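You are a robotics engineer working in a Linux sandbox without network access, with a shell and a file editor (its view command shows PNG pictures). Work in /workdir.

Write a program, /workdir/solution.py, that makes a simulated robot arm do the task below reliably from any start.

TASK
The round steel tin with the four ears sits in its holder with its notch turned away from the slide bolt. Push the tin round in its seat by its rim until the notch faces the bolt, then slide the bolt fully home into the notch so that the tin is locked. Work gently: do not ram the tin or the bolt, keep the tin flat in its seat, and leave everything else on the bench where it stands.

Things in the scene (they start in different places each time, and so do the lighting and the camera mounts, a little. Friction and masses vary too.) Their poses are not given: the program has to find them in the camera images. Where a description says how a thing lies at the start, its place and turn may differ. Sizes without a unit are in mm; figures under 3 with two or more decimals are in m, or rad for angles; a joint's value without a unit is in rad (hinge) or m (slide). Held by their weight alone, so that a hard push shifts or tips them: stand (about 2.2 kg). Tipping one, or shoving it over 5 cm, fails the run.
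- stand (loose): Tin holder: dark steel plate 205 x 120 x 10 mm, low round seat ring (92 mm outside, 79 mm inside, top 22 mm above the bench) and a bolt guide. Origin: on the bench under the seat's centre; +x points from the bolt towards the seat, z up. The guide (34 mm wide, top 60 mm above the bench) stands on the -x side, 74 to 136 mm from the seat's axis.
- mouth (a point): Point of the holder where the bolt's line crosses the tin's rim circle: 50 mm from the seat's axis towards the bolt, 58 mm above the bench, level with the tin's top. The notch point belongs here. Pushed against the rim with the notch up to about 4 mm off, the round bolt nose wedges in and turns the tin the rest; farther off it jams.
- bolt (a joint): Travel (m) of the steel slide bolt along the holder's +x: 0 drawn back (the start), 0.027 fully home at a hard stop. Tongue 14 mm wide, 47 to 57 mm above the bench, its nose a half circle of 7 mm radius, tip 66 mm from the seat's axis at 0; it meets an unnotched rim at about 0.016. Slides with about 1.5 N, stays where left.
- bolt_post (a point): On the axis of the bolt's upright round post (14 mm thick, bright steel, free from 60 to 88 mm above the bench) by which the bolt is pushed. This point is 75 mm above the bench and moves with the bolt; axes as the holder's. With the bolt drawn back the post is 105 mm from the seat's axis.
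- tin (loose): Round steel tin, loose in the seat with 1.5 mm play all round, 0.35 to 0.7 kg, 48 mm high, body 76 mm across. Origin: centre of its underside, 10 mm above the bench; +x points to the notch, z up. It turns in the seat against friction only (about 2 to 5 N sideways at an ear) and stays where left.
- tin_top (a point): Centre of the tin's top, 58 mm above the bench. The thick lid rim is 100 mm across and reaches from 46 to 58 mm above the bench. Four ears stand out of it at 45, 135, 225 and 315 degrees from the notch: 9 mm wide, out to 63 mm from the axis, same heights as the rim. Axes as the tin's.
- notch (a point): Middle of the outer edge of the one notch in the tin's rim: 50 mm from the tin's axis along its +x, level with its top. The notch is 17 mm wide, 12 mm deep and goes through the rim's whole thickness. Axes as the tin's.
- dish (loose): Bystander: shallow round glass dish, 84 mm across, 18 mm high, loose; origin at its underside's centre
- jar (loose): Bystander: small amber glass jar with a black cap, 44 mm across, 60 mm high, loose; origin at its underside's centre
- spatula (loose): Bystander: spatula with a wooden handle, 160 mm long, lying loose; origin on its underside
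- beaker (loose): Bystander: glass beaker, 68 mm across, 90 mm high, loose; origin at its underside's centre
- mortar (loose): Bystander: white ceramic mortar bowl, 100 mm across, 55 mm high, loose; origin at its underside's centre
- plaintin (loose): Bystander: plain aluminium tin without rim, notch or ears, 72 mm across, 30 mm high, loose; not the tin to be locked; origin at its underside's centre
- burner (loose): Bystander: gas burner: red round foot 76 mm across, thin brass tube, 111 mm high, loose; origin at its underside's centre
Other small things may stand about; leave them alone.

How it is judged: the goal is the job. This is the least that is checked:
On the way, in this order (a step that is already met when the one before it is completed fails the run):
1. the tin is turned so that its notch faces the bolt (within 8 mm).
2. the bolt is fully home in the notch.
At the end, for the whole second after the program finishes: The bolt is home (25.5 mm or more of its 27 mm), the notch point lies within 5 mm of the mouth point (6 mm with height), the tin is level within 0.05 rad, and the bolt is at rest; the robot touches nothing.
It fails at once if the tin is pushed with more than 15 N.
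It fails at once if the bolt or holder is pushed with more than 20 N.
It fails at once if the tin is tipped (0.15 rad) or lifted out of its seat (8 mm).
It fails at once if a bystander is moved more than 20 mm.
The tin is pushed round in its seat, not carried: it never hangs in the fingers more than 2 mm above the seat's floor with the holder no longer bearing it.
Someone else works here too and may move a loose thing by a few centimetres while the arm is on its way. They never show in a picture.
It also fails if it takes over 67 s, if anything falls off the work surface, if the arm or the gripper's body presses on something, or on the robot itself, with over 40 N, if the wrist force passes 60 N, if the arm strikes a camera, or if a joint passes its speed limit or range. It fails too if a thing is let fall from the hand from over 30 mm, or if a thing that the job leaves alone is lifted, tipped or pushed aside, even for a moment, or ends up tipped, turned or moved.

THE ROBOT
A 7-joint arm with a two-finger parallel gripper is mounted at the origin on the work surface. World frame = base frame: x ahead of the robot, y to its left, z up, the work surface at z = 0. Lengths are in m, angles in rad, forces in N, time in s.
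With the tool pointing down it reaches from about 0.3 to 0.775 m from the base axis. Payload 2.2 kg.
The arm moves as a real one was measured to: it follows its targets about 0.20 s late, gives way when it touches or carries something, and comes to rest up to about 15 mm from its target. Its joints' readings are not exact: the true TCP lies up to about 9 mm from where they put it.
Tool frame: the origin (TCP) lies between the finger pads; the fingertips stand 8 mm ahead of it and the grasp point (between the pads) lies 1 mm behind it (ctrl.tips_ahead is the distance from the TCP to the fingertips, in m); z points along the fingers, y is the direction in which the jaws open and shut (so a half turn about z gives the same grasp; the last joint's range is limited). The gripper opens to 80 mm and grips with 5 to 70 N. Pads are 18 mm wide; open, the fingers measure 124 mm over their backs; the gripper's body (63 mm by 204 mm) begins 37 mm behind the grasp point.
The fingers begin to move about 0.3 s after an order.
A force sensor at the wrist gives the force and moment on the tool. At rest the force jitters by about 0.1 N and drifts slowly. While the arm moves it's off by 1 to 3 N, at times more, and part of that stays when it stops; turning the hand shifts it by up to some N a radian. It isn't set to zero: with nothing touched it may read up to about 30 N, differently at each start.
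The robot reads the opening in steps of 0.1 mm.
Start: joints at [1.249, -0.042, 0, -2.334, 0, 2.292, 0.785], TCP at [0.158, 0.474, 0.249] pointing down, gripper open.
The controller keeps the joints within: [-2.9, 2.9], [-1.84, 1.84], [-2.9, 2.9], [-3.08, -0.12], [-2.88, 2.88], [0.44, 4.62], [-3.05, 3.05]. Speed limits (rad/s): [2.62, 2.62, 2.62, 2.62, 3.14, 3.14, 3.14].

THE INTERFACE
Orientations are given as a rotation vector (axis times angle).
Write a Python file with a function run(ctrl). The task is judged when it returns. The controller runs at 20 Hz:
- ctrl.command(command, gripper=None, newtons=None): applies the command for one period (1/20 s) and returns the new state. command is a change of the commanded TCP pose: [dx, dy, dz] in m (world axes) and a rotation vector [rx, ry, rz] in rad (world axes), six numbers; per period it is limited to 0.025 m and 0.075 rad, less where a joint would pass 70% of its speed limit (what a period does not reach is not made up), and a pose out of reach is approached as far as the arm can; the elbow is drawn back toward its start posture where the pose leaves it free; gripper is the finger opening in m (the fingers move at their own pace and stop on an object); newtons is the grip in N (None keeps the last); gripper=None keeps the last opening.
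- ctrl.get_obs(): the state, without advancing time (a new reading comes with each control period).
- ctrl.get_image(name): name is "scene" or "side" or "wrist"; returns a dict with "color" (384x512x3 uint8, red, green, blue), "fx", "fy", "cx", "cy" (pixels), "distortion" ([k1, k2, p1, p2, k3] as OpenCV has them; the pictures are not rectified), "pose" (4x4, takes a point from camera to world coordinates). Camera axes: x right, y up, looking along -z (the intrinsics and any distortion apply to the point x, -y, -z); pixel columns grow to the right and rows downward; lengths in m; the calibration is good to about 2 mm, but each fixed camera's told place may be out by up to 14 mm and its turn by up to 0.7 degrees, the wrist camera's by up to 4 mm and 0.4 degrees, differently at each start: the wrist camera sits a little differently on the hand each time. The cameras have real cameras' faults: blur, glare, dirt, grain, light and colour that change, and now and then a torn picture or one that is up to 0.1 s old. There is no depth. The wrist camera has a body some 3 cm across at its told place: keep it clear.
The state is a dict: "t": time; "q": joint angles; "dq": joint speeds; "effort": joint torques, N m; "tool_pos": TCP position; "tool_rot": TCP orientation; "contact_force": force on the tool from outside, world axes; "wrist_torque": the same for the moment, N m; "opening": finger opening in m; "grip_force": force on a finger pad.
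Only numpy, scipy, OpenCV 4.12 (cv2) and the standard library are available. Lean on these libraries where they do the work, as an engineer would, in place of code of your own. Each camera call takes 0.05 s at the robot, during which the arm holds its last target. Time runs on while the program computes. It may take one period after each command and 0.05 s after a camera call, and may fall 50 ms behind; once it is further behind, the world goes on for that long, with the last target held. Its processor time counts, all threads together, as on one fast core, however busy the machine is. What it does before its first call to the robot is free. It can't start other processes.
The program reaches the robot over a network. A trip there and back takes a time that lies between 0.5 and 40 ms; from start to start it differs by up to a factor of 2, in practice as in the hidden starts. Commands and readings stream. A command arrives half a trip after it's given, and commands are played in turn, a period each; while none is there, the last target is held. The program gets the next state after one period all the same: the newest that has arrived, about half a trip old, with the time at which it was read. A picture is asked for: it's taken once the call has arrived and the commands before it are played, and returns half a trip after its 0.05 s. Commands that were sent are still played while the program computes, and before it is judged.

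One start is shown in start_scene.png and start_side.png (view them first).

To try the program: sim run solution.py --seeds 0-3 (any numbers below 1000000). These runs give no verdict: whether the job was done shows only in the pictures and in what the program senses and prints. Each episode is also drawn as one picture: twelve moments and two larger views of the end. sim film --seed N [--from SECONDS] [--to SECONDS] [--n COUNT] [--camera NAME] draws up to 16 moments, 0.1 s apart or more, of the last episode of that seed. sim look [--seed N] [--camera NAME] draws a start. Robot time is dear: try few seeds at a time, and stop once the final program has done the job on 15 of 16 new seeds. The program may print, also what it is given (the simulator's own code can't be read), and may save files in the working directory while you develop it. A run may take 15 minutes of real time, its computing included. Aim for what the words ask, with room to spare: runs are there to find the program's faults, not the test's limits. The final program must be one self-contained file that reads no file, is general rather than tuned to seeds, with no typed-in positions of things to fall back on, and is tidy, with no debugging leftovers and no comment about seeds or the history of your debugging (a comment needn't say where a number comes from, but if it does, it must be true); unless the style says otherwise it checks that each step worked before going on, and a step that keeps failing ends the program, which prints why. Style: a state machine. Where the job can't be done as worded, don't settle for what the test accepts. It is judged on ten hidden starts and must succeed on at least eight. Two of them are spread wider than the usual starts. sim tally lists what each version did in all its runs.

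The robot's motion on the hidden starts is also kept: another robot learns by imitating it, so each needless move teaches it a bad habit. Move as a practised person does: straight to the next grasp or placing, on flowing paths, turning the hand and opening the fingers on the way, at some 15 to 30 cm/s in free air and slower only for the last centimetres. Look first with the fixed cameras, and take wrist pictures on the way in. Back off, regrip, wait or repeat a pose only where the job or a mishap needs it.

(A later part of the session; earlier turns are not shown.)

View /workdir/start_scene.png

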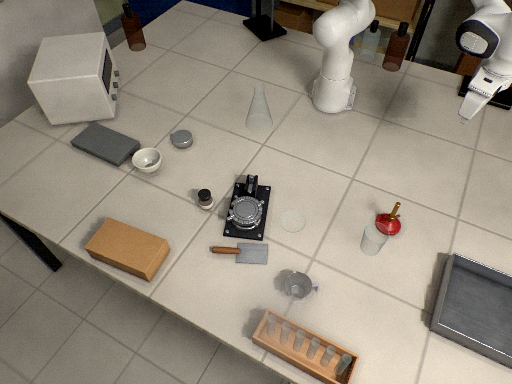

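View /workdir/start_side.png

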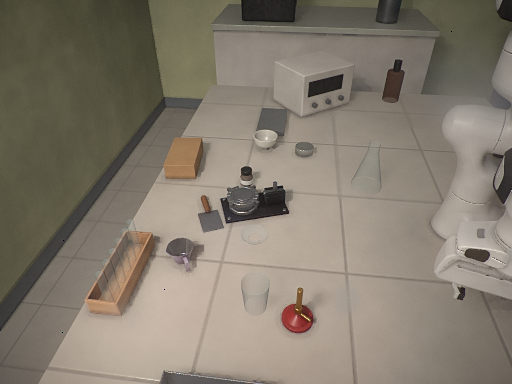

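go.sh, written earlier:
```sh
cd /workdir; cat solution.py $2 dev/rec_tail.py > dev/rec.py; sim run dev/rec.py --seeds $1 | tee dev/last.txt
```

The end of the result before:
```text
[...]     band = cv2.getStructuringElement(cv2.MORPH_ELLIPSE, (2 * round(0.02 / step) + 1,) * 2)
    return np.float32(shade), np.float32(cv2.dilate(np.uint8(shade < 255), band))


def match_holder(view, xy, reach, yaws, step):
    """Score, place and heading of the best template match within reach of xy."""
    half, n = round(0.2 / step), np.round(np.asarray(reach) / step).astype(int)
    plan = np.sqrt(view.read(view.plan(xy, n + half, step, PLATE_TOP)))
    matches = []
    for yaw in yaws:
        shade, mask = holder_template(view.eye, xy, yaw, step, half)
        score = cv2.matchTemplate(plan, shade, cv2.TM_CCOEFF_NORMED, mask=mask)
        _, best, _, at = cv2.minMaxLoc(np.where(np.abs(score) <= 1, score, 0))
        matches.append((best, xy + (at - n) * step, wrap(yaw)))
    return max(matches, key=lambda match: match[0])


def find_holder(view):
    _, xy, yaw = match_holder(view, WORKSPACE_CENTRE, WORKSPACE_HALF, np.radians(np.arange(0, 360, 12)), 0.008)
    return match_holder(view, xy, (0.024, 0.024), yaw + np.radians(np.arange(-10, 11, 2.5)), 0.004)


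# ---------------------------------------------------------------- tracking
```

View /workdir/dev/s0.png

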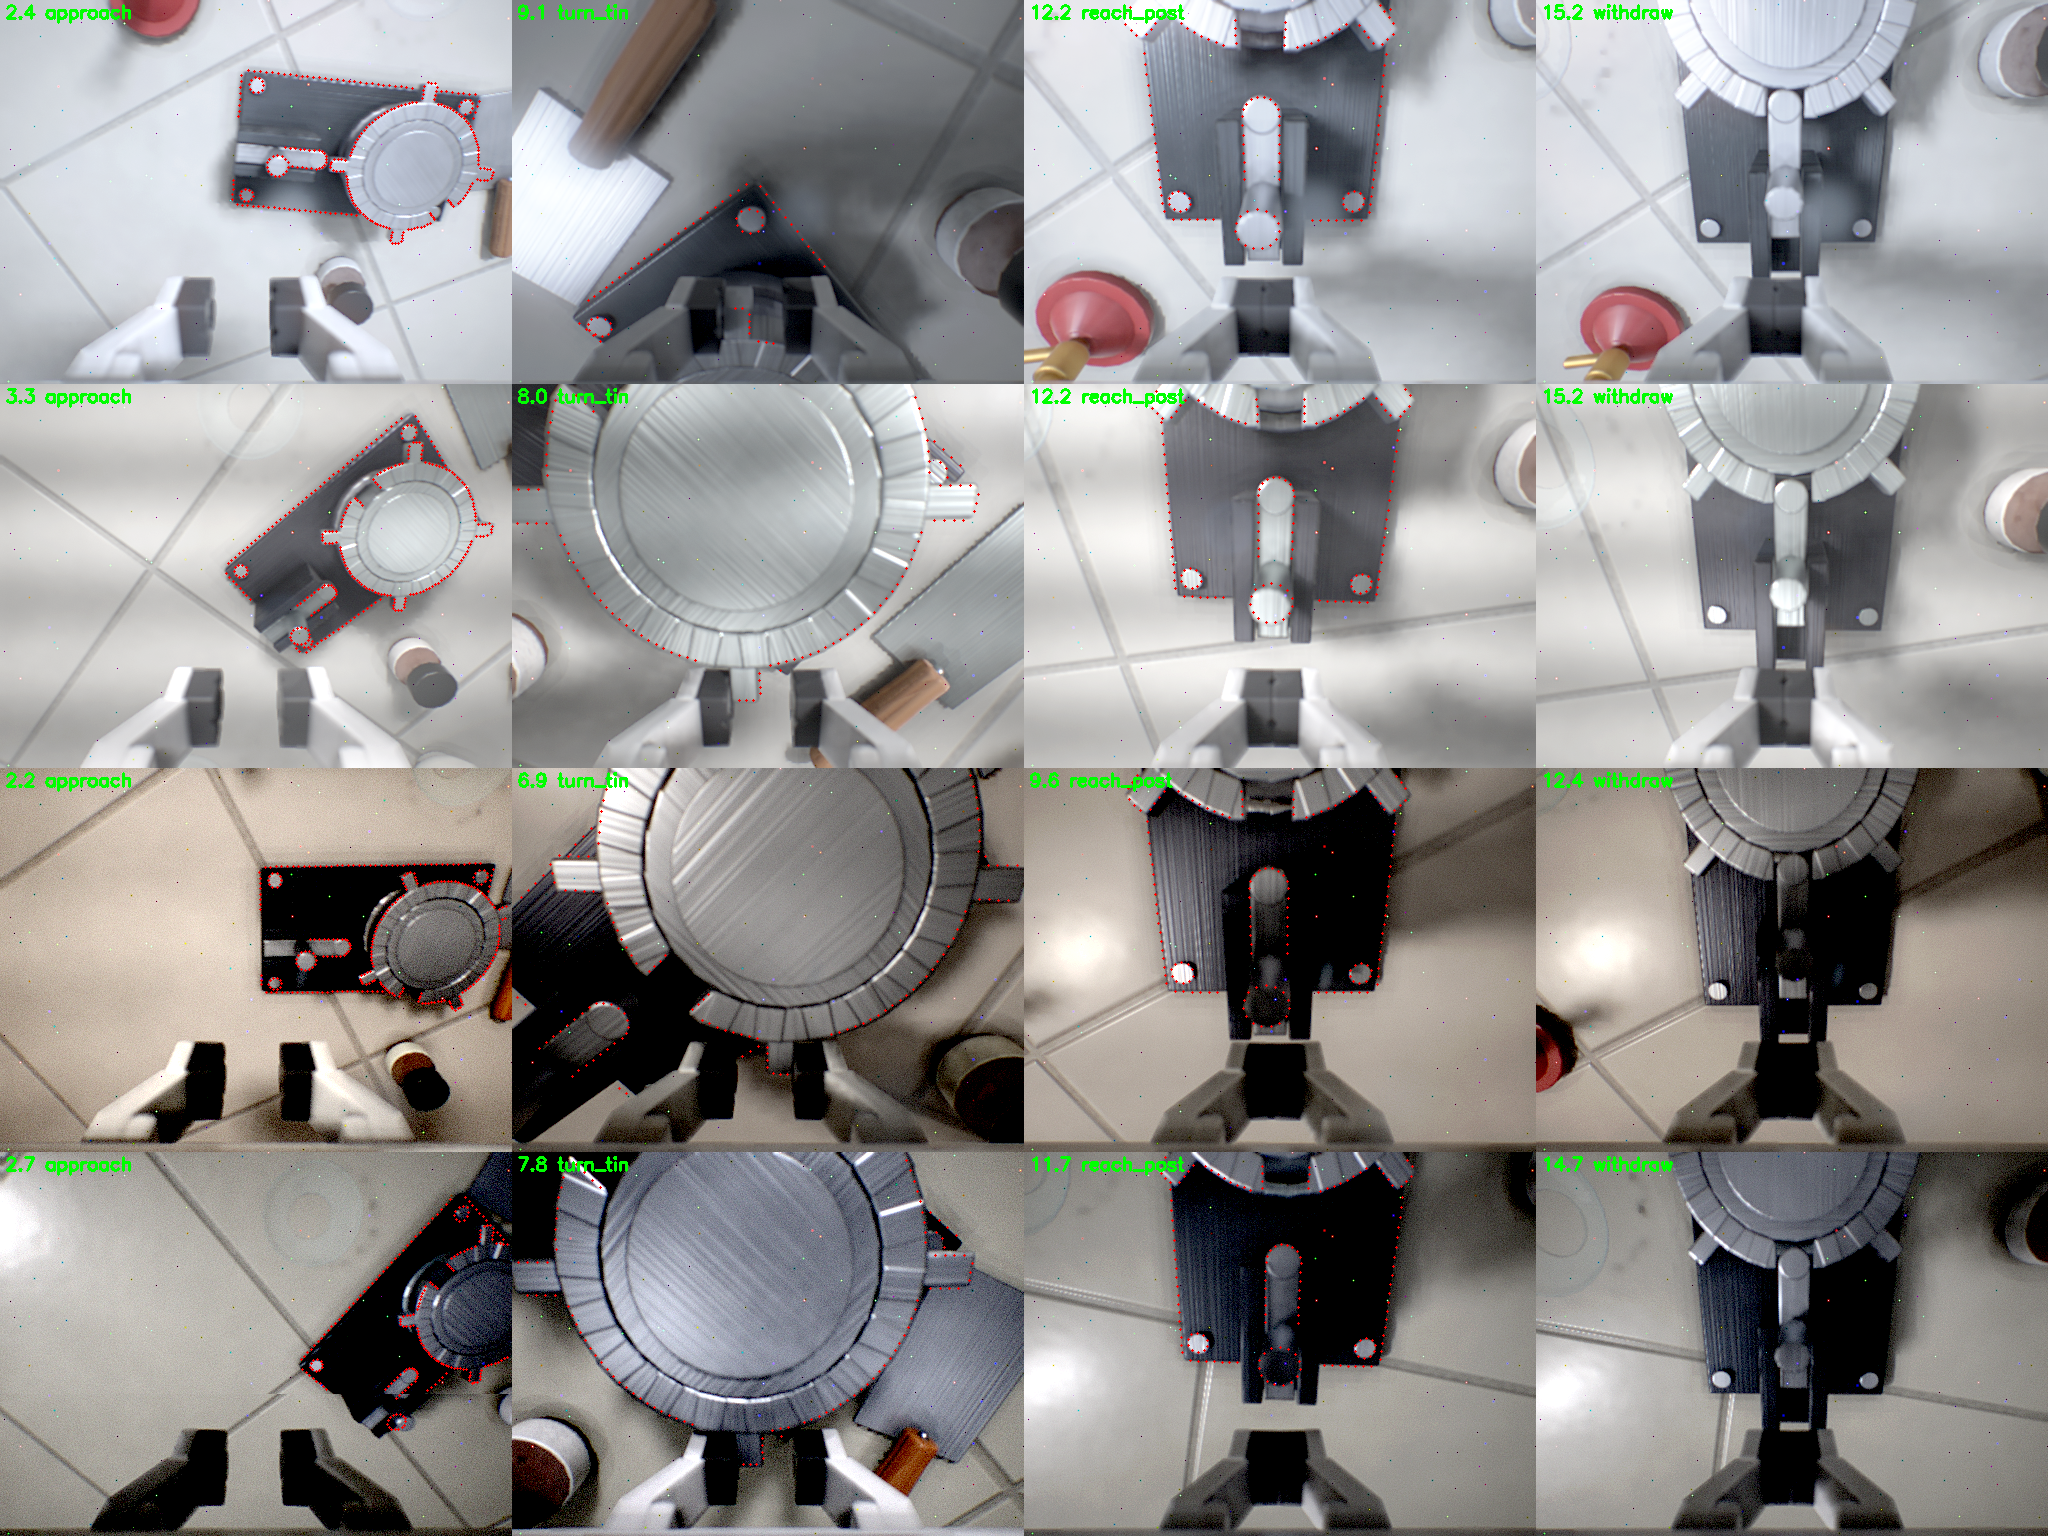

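```bash
cd /workdir; PYTHONPATH=dev python - <<'E'
from ed import edit
edit(('''        print(f"Tin locked: the bolt is seen at {1e3 * self.tracker.x[BOLT]:.1f} mm.")
''','''        x = self.tracker.x
        print(f"Tin locked: bolt seen at {1e3 * x[BOLT]:.1f} mm, its stop {'felt' if self.stop_felt else 'not felt'}, "
              f"notch {1e3 * RIM_R * abs(self.tracker.turn_left):.1f} mm off the bolt's line, "
              f"holder {1e3 * np.linalg.norm(x[:2] - self.found_at):.0f} mm from where it was found.")
'''),
("self.burner = self.stroke = None","self.burner = self.stroke = self.found_at = None"),
('''not self.tracker.misses:
                return State.REACH''','''not self.tracker.misses:
                if self.found_at is None:
                    self.found_at = self.tracker.x[:2].copy()
                return State.REACH'''),
('''    def clear(self, points, mask):
''','''    def clear(self, points, mask):
        """Which of the points fall outside the mask."""
'''),
("rows run along world y.","the row number grows with world y."))
E
python dev/t13.py 51147 45585 | cut -c1-420; awk 'length>120' solution.py; grep -n -i 'seed\|DEV\b\|pickle' solution.py; sim run solution.py --seeds 1000-1007
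```

```text
51147
-9.1:-0.0 -8.6:0.2 -7.9:0.7 -6.9:0.5 -5.6:-0.0 -1.6:-0.2 -0.2:1.2 1.0:2.0 2.5:1.8 4.1:1.8 8.2:2.1 10.0:1.7 11.7:1.9 13.1:1.8 14.3:1.8 16.1:1.7 16.8:1.7 17.5:1.8 18.4:1.8 19.2:2.0 20.1:2.1 21.0:1.9 21.9:2.1 22.8:2.2 23.7:2.7 24.5:2.1 25.2:1.7 25.7:2.4 25.8:3.2 25.8:3.1 25.9:3.7 25.9:4.3 26.0:5.0 25.6:1.0 25.6:0.9 25.1:0.1 23.9:-0.0 22.2:0.2 17.6:0.1 15.9:0.8 15.1:1.0 15.1:0.8 15.1:1.2 14.7:0.5 14.4:0.4 14.1:0.4 13.7:-
45585
-11.6:-0.0 -10.6:0.6 -8.5:0.8 -7.6:0.2 -6.6:0.3 -5.2:0.8 -3.5:0.3 1.3:2.0 2.9:2.1 4.3:3.0 5.8:2.9 7.3:2.2 10.6:2.1 12.0:2.0 13.2:1.9 14.4:2.5 15.5:2.5 16.6:2.2 17.6:2.2 18.6:2.4 19.5:2.3 20.4:2.1 21.3:2.2 22.2:2.1 23.1:2.0 24.0:2.3 24.8:2.1 25.5:5.4 25.5:3.5 25.5:3.8 25.5:4.3 25.5:5.2 25.6:5.7 25.3:1.4 25.2:0.5 25.0:-0.3 24.3:-0.2 22.9:0.1 17.7:0.7 15.8:0.9 14.8:1.5 14.8:1.3 15.1:0.3 15.6:-0.9 15.5:-0.5 15.2:0.1 14.8
seed 1000: ran (17.5 s, 0.18 s of it while the program computed)
  peaks (forces smoothed over 0.04 s; joint_speed as a share of its limit): {'wrist_N': 6.08, 'joint_speed': 0.41}
  printed:
    Tin locked: bolt seen at 25.6 mm, its stop felt, notch 0.2 mm off the bolt's line, holder 1 mm from where it was found.
seed 1001: ran (15.08 s, 0.33 s of it while the program computed)
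  peaks (forces smoothed over 0.04 s; joint_speed as a share of its limit): {'wrist_N': 4.67, 'joint_speed': 0.38}
  printed:
    Tin locked: bolt seen at 27.3 mm, its stop felt, notch 0.3 mm off the bolt's line, holder 3 mm from where it was found.
seed 1002: ran (14.73 s, 0.18 s of it while the program computed)
  peaks (forces smoothed over 0.04 s; joint_speed as a share of its limit): {'wrist_N': 5.21, 'joint_speed': 0.48}
  printed:
    Tin locked: bolt seen at 26.8 mm, its stop felt, notch 0.2 mm off the bolt's line, holder 2 mm from where it was found.
seed 1003: ran (18.82 s, 0.57 s of it while the program computed)
  peaks (forces smoothed over 0.04 s; joint_speed as a share of its limit): {'wrist_N': 4.82, 'joint_speed': 0.38}
  printed:
    Tin locked: bolt seen at 26.6 mm, its stop felt, notch 1.4 mm off the bolt's line, holder 2 mm from where it was found.
seed 1004: ran (18.98 s, 0.28 s of it while the program computed)
  peaks (forces smoothed over 0.04 s; joint_speed as a share of its limit): {'wrist_N': 4.99, 'joint_speed': 0.4}
  printed:
    Tin locked: bolt seen at 26.8 mm, its stop felt, notch 0.8 mm off the bolt's line, holder 2 mm from where it was found.
seed 1005: ran (18.28 s, 0.42 s of it while the program computed)
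  peaks (forces smoothed over 0.04 s; joint_speed as a share of its limit): {'wrist_N': 5.43, 'joint_speed': 0.4}
  printed:
    Tin locked: bolt seen at 26.7 mm, its stop felt, notch 0.7 mm off the bolt's line, holder 1 mm from where it was found.
seed 1006: ran (16.94 s, 0.23 s of it while the program computed)
  peaks (forces smoothed over 0.04 s; joint_speed as a share of its limit): {'wrist_N': 4.88, 'joint_speed': 0.33}
  printed:
    Tin locked: bolt seen at 26.4 mm, its stop felt, notch 1.3 mm off the bolt's line, holder 2 mm from where it was found.
seed 1007: ran (15.47 s, 0.23 s of it while the program computed)
  peaks (forces smoothed over 0.04 s; joint_speed as a share of its limit): {'wrist_N': 5.06, 'joint_speed': 0.49}
  printed:
    Tin locked: bolt seen at 25.7 mm, its stop felt, notch 0.9 mm off the bolt's line, holder 2 mm from where it was found.
seed 1000 drawn, picture: /workdir/pics/film_31_1000.png
seed 1001 drawn, picture: /workdir/pics/film_31_1001.png
seed 1002 drawn, picture: /workdir/pics/film_31_1002.png
seed 1003 drawn, picture: /workdir/pics/film_31_1003.png
seed 1004 drawn, picture: /workdir/pics/film_31_1004.png
seed 1005 drawn, picture: /workdir/pics/film_31_1005.png
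seed 1006 drawn, picture: /workdir/pics/film_31_1006.png
seed 1007 drawn, picture: /workdir/pics/film_31_1007.png
8 run
```

```bash
cd /workdir; cat > dev/slow.py <<'E'

_st,_wi=Job.step,Job.within
def _step(self,speed,push=np.zeros(3),touching=None,look=True):
    if touching==SLIDE:
        along=np.r_[spin([1,0,0],self.tracker.x[YAW]),0];aim=(self.arm.ref-self.post_pose(0))@along
        if aim<.005: speed=speed-along*.029;look=False
    _st(self,speed,push,touching,look)
Job.step=_step
Job.within=lambda s,t,c:_wi(s,t+3,c)
E
bash dev/go.sh 1000 dev/slow.py; sed -i 's/\[:52\]/[:90]/' dev/t13.py; python dev/t13.py $(awk '/rec /{print $2}' dev/last.txt); python dev/sum.py
```

```text
seed 1000: ran (19.34 s, 0.18 s of it while the program computed)
  peaks (forces smoothed over 0.04 s; joint_speed as a share of its limit): {'wrist_N': 5.71, 'joint_speed': 0.41}
  printed:
    Tin locked: bolt seen at 25.5 mm, its stop felt, notch 0.2 mm off the bolt's line, holder 1 mm from where it was found.
    rec 23430
seed 1000 drawn, picture: /workdir/pics/film_32_1000.png
1 run
23430
-10.6:-0.0 -9.7:-0.6 -8.7:-1.5 -8.1:-1.1 -7.9:-1.0 -8.0:-0.7 -8.2:-0.5 -8.3:-0.3 -8.2:-0.5 -7.7:-0.7 -7.1:-0.9 -6.4:-0.7 -5.7:-1.0 -5.3:-1.2 -5.0:-0.5 -4.9:-0.9 -4.8:-0.8 -4.7:-0.5 -4.5:-0.4 -4.2:-0.6 -3.9:-0.8 -3.5:-1.1 -3.2:-0.9 -2.8:-0.9 -2.5:-0.6 -2.5:-0.3 -2.5:-0.3 -2.4:0.6 -2.4:0.7 -2.2:0.8 -1.9:0.8 -1.4:1.1 -0.7:0.9 0.1:0.8 0.8:0.6 1.4:0.9 1.9:0.8 2.2:0.8 2.5:1.0 2.6:1.1 2.8:1.0 3.0:1.2 3.2:1.1 3.5:0.9 3.8:1.2 4.2:0.7 5.1:1.1 5.7:1.1 6.5:1.3 7.5:0.8 8.9:1.1 12.3:1.8 13.6:0.9 14.8:0.6 15.7:1.2 16.6:1.1 17.5:0.9 18.4:1.0 19.3:0.8 20.4:0.7 21.4:0.6 22.4:0.5 23.4:0.6 24.2:0.9 24.8:3.5 24.8:2.3 24.8:2.8 24.9:3.6 24.9:4.2 24.6:-0.7 24.4:-1.1 24.0:-1.5 22.9:-1.4 21.3:-0.9 16.7:-1.0 14.9:0.1 14.2:-0.6 14.3:-0.6 14.4:-1.5 13.9:-0.5 13.5:-0.5 13.1:-0.2 12.7:-0.8
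== 23430 mount [ 1.1 -0.0  0.3] holder [621.4 129.2   4.9 -20.6] coarse off [12.5 10.5  0.5] first-last [-1.1 -1.3  0.4] stroke [225.0   0.0 224.6   0.0]
   approach@0.4 straddle_ear@2.5 turn_tin@4.5 ease_off@8.5 reach_post@8.7 slide_bolt@13.6 withdraw@17.1 end 18.0
   minq 0.66 misses [] ev [81  0  0  0] turn0 -111 r 61.9-64.2 z 49.1-53.1 F 2.7 entry in 1.0 side 0.3
   notch off: by pad 1.1 seen 0.1 end -0.1 bolt0 -0.8 hand 24.9 seen [ 6.7 10.4 25.6 25.4 25.5]
```

```bash
cd /workdir; sim run solution.py --seeds 1008-1015 | grep -v drawn; python - <<'E'
import cv2,numpy as np,glob
W=[];D=[]
for s in range(1000,1016):
    im=cv2.imread(sorted(glob.glob(f'pics/film_*_{s}.png'))[0])
    W.append(cv2.resize(im[675:,:600],(480,360)));D.append(cv2.resize(np.hstack([im[50:200,50:270],im[500:650,950:1170]]),None,fx=1.5,fy=1.5,interpolation=cv2.INTER_CUBIC))
cv2.imwrite('dev/m.png',np.vstack([np.hstack(W[i*4:i*4+4]) for i in range(4)]))
D+=[D[0]*0]*2;cv2.imwrite('dev/m2.png',np.vstack([np.hstack(D[i*3:i*3+3]) for i in range(6)]))
E
sim tally
```

View /workdir/dev/m.png

View /workdir/dev/m2.png

```text
seed 1008: ran (17.95 s, 0.28 s of it while the program computed)
  peaks (forces smoothed over 0.04 s; joint_speed as a share of its limit): {'wrist_N': 4.55, 'joint_speed': 0.39}
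  printed:
    STRADDLE_EAR did not work: lost sight of the tin
    Tin locked: bolt seen at 27.3 mm, its stop felt, notch 0.4 mm off the bolt's line, holder 3 mm from where it was found.
seed 1009: ran (18.01 s, 0.43 s of it while the program computed)
  peaks (forces smoothed over 0.04 s; joint_speed as a share of its limit): {'wrist_N': 5.41, 'joint_speed': 0.37}
  printed:
    Tin locked: bolt seen at 26.4 mm, its stop felt, notch 0.7 mm off the bolt's line, holder 2 mm from where it was found.
seed 1010: ran (18.16 s, 0.23 s of it while the program computed)
  peaks (forces smoothed over 0.04 s; joint_speed as a share of its limit): {'wrist_N': 4.87, 'joint_speed': 0.38}
  printed:
    Tin locked: bolt seen at 26.7 mm, its stop felt, notch 1.2 mm off the bolt's line, holder 3 mm from where it was found.
seed 1011: ran (14.87 s, 0.23 s of it while the program computed)
  peaks (forces smoothed over 0.04 s; joint_speed as a share of its limit): {'wrist_N': 5.09, 'joint_speed': 0.45}
  printed:
    Tin locked: bolt seen at 25.9 mm, its stop felt, notch 0.5 mm off the bolt's line, holder 2 mm from where it was found.
seed 1012: ran (15.07 s, 0.22 s of it while the program computed)
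  peaks (forces smoothed over 0.04 s; joint_speed as a share of its limit): {'wrist_N': 4.99, 'joint_speed': 0.36}
  printed:
    Tin locked: bolt seen at 26.7 mm, its stop felt, notch 0.7 mm off the bolt's line, holder 3 mm from where it was found.
seed 1013: ran (18.99 s, 0.22 s of it while the program computed)
  peaks (forces smoothed over 0.04 s; joint_speed as a share of its limit): {'wrist_N': 5.22, 'joint_speed': 0.38}
  printed:
    Tin locked: bolt seen at 26.4 mm, its stop felt, notch 0.4 mm off the bolt's line, holder 3 mm from where it was found.
seed 1014: ran (17.67 s, 0.23 s of it while the program computed)
  peaks (forces smoothed over 0.04 s; joint_speed as a share of its limit): {'wrist_N': 5.54, 'joint_speed': 0.38}
  printed:
    Tin locked: bolt seen at 27.5 mm, its stop felt, notch 1.2 mm off the bolt's line, holder 3 mm from where it was found.
seed 1015: ran (18.47 s, 0.38 s of it while the program computed)
  peaks (forces smoothed over 0.04 s; joint_speed as a share of its limit): {'wrist_N': 5.03, 'joint_speed': 0.44}
  printed:
    Tin locked: bolt seen at 26.3 mm, its stop felt, notch 1.8 mm off the bolt's line, holder 1 mm from where it was found.
8 run
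version 1, dev/probe0.py: 3 runs, on seeds 0-2; peak wrist force 0 N, highest fall 0 mm, largest shift of a thing to be left alone 0 mm
version 2, dev/probe1.py: 3 runs, on seeds 0-2; peak wrist force 2 N, highest fall 0 mm, largest shift of a thing to be left alone 0 mm
version 3, dev/probe2.py: 1 runs, on seeds 3; peak wrist force 2 N, highest fall 0 mm, largest shift of a thing to be left alone 0 mm
version 4, dev/rec.py: 1 runs, on seeds 2; peak wrist force 7 N, highest fall 0 mm, largest shift of a thing to be left alone 0 mm
version 5, dev/rec.py: 2 runs, on seeds 0-1; peak wrist force 7 N, highest fall 0 mm, largest shift of a thing to be left alone 0 mm
version 6, dev/rec.py: 4 runs, on seeds 3-6; peak wrist force 8 N, highest fall 0 mm, largest shift of a thing to be left alone 121 mm
version 7, dev/rec.py: 4 runs, on seeds 5,7-9; peak wrist force 6 N, highest fall 0 mm, largest shift of a thing to be left alone 0 mm
version 8, dev/rec.py: 1 runs, on seeds 0; peak wrist force 5 N, highest fall 0 mm, largest shift of a thing to be left alone 0 mm
version 9, dev/rec.py: 4 runs, on seeds 15-16,21-22; peak wrist force 6 N, highest fall 0 mm, largest shift of a thing to be left alone 0 mm
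version 10, solution.py as it stands: 16 runs, on seeds 1000-1015; peak wrist force 6 N, highest fall 0 mm, largest shift of a thing to be left alone 0 mm
version 11, dev/rec.py: 1 runs, on seeds 1000; peak wrist force 6 N, highest fall 0 mm, largest shift of a thing to be left alone 0 mm
```

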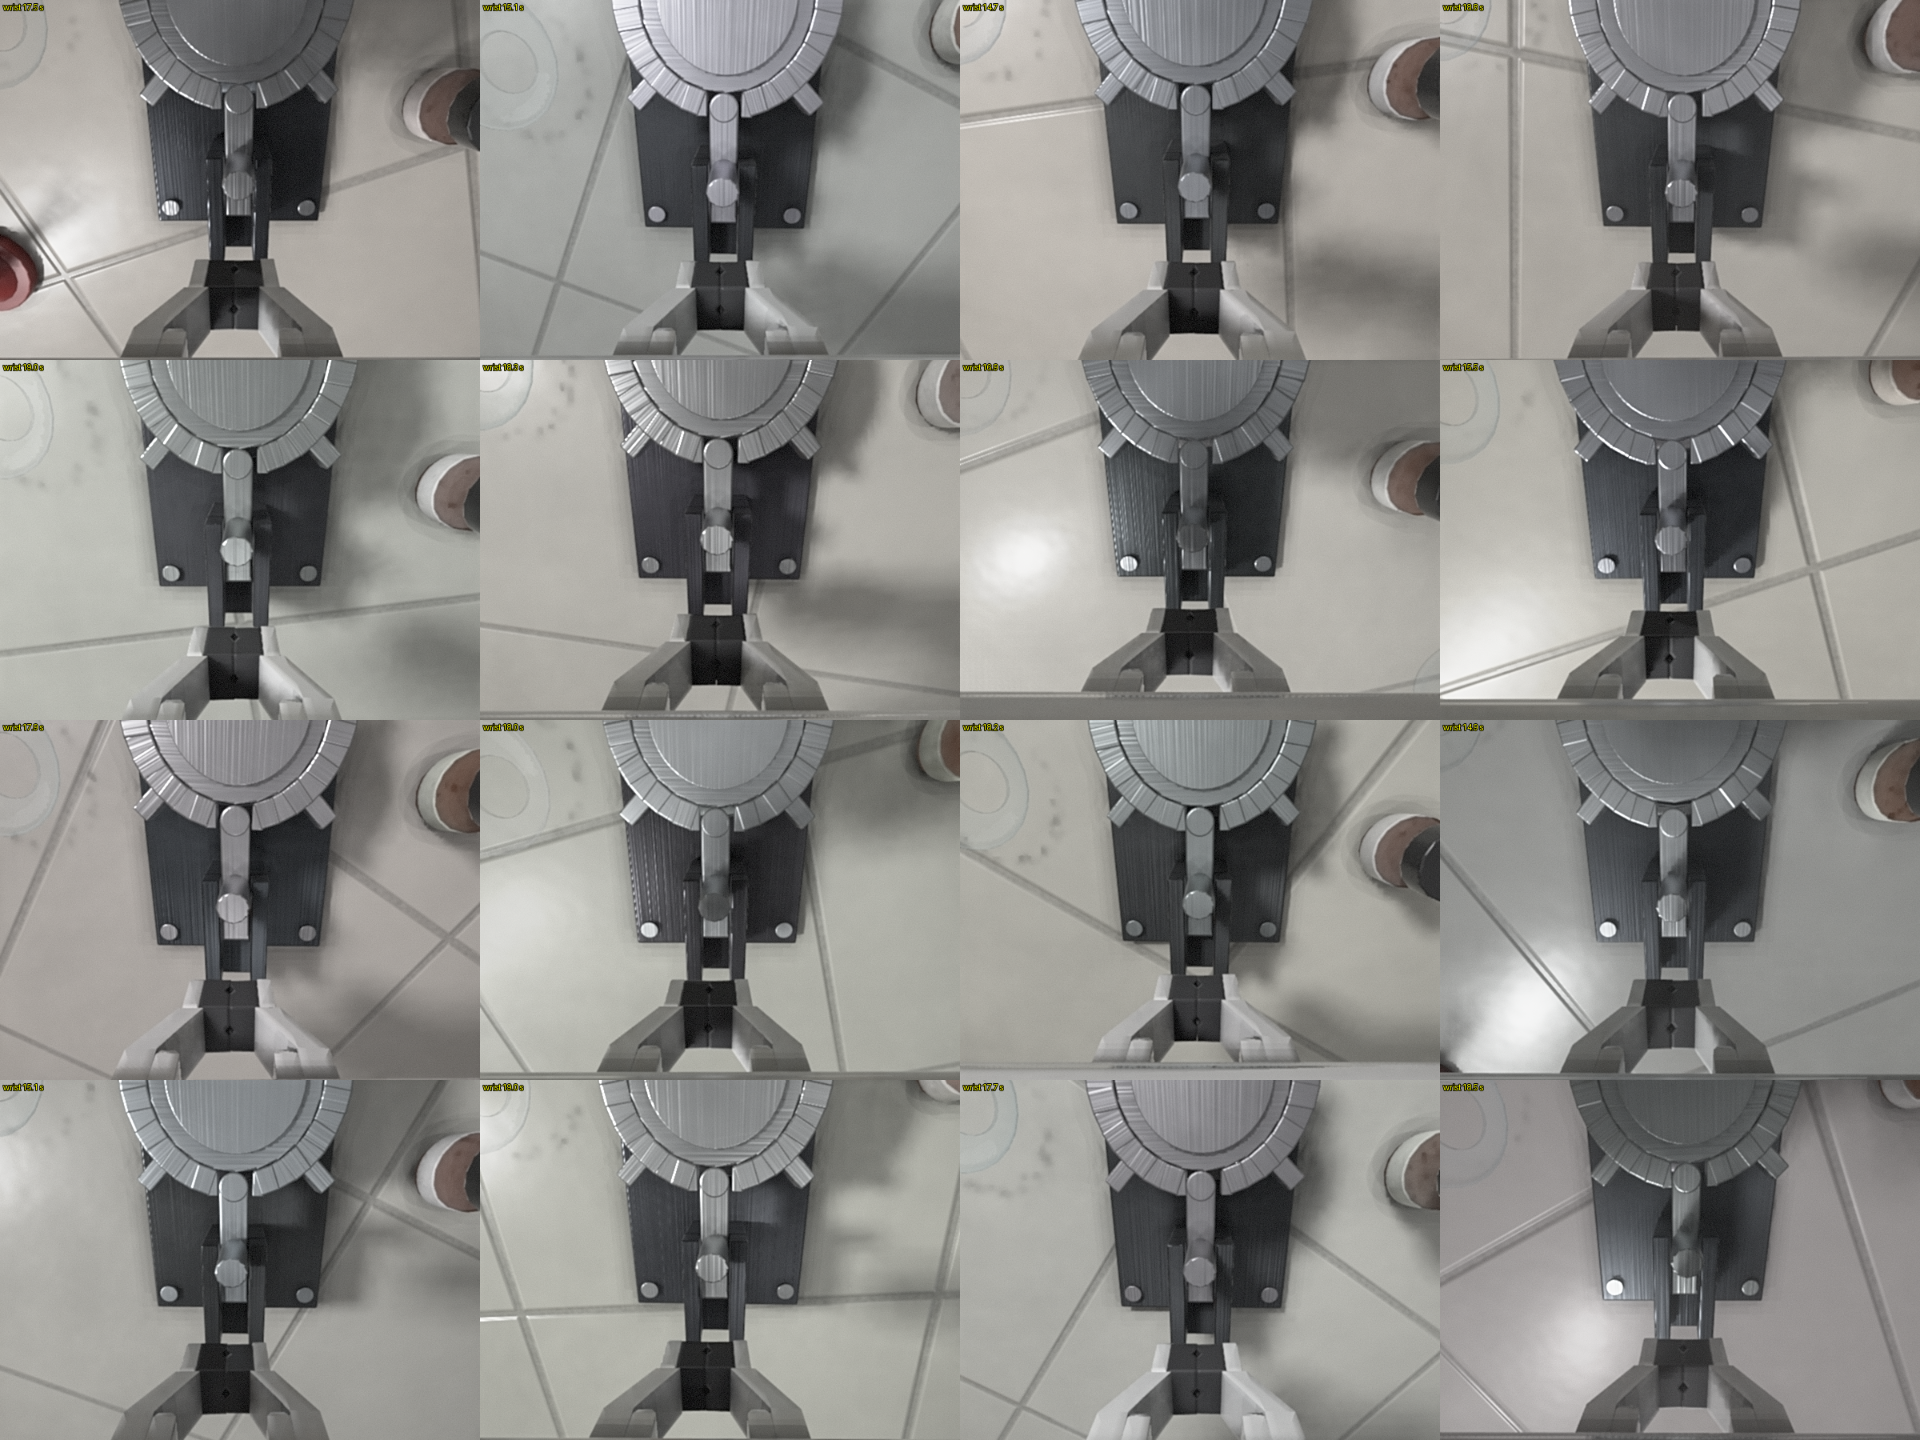

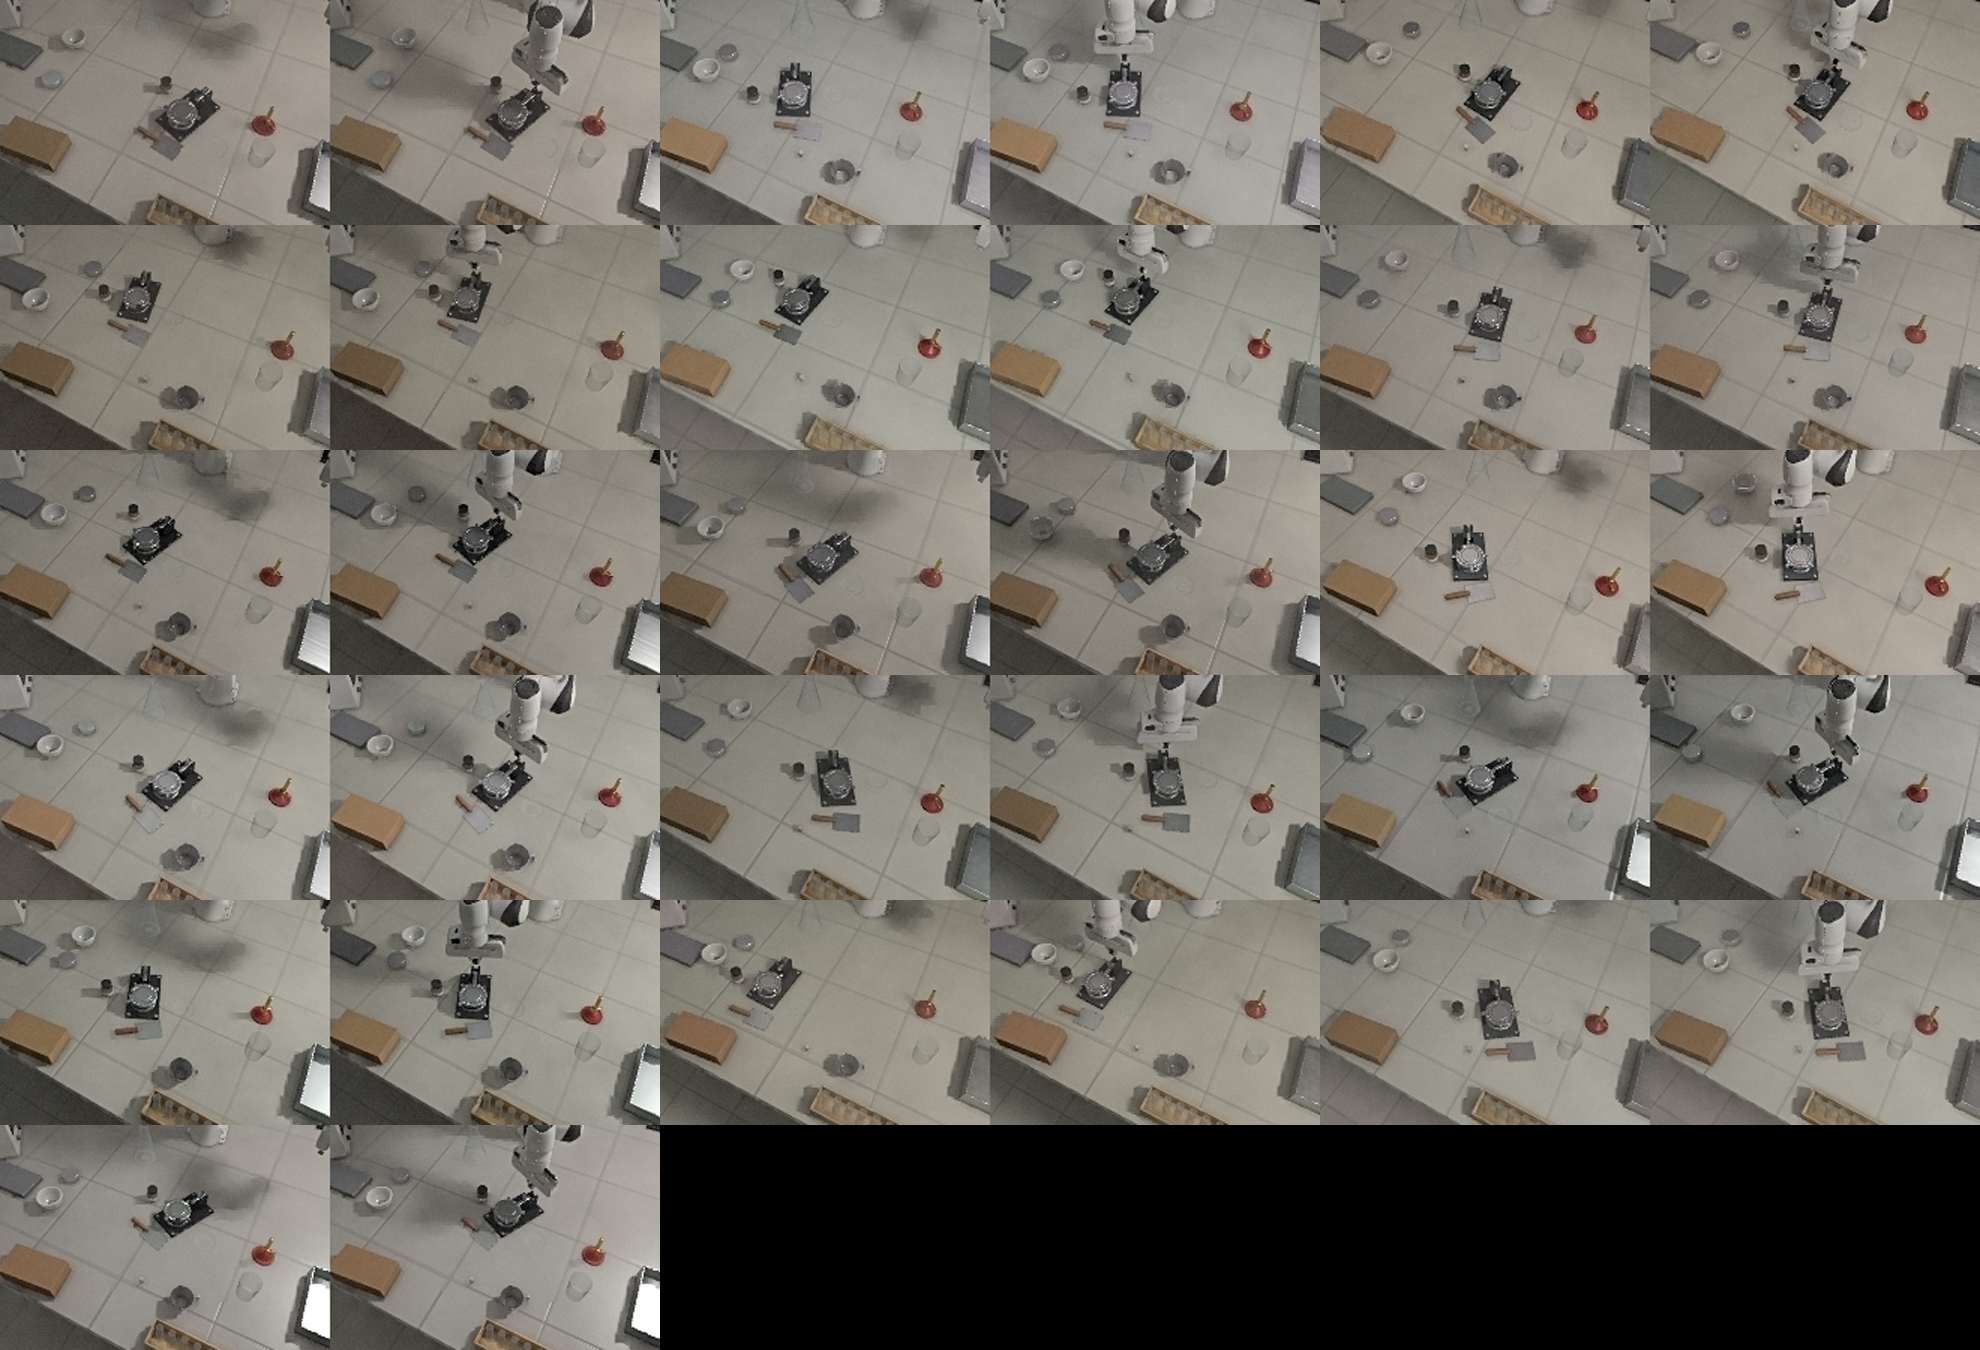

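```bash
cd /workdir; f=$(sim film --seed 1008 --from 3 --to 9 --n 16 --camera wrist | grep -o '/workdir.*png'); cp $f dev/m.png; g=$(sim look --seed 1008 --camera wrist | grep -o '/workdir.*png'); python -c "
import cv2;print('wrist mean brightness',cv2.imread('$g').mean())"
```

View /workdir/dev/m.png

```text
wrist mean brightness 63.343594021267364
```

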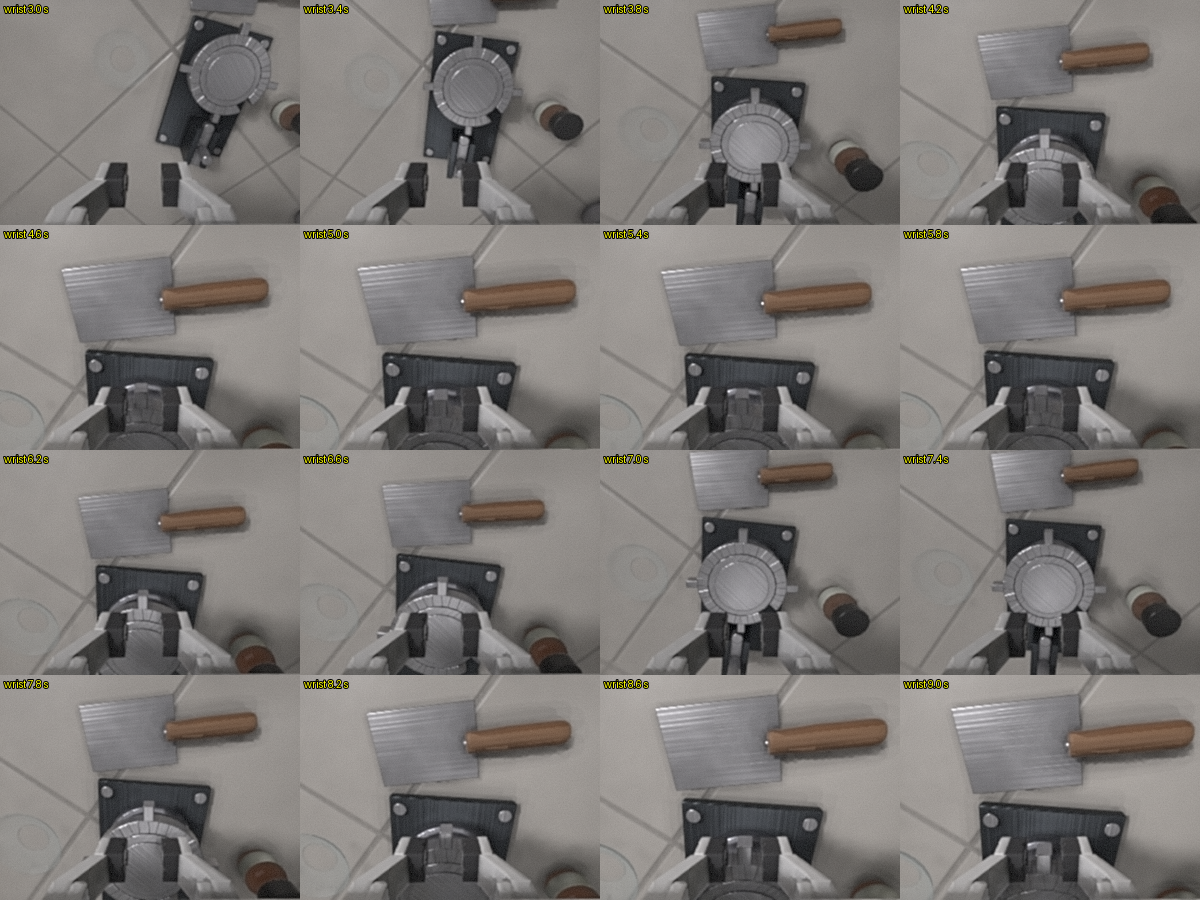

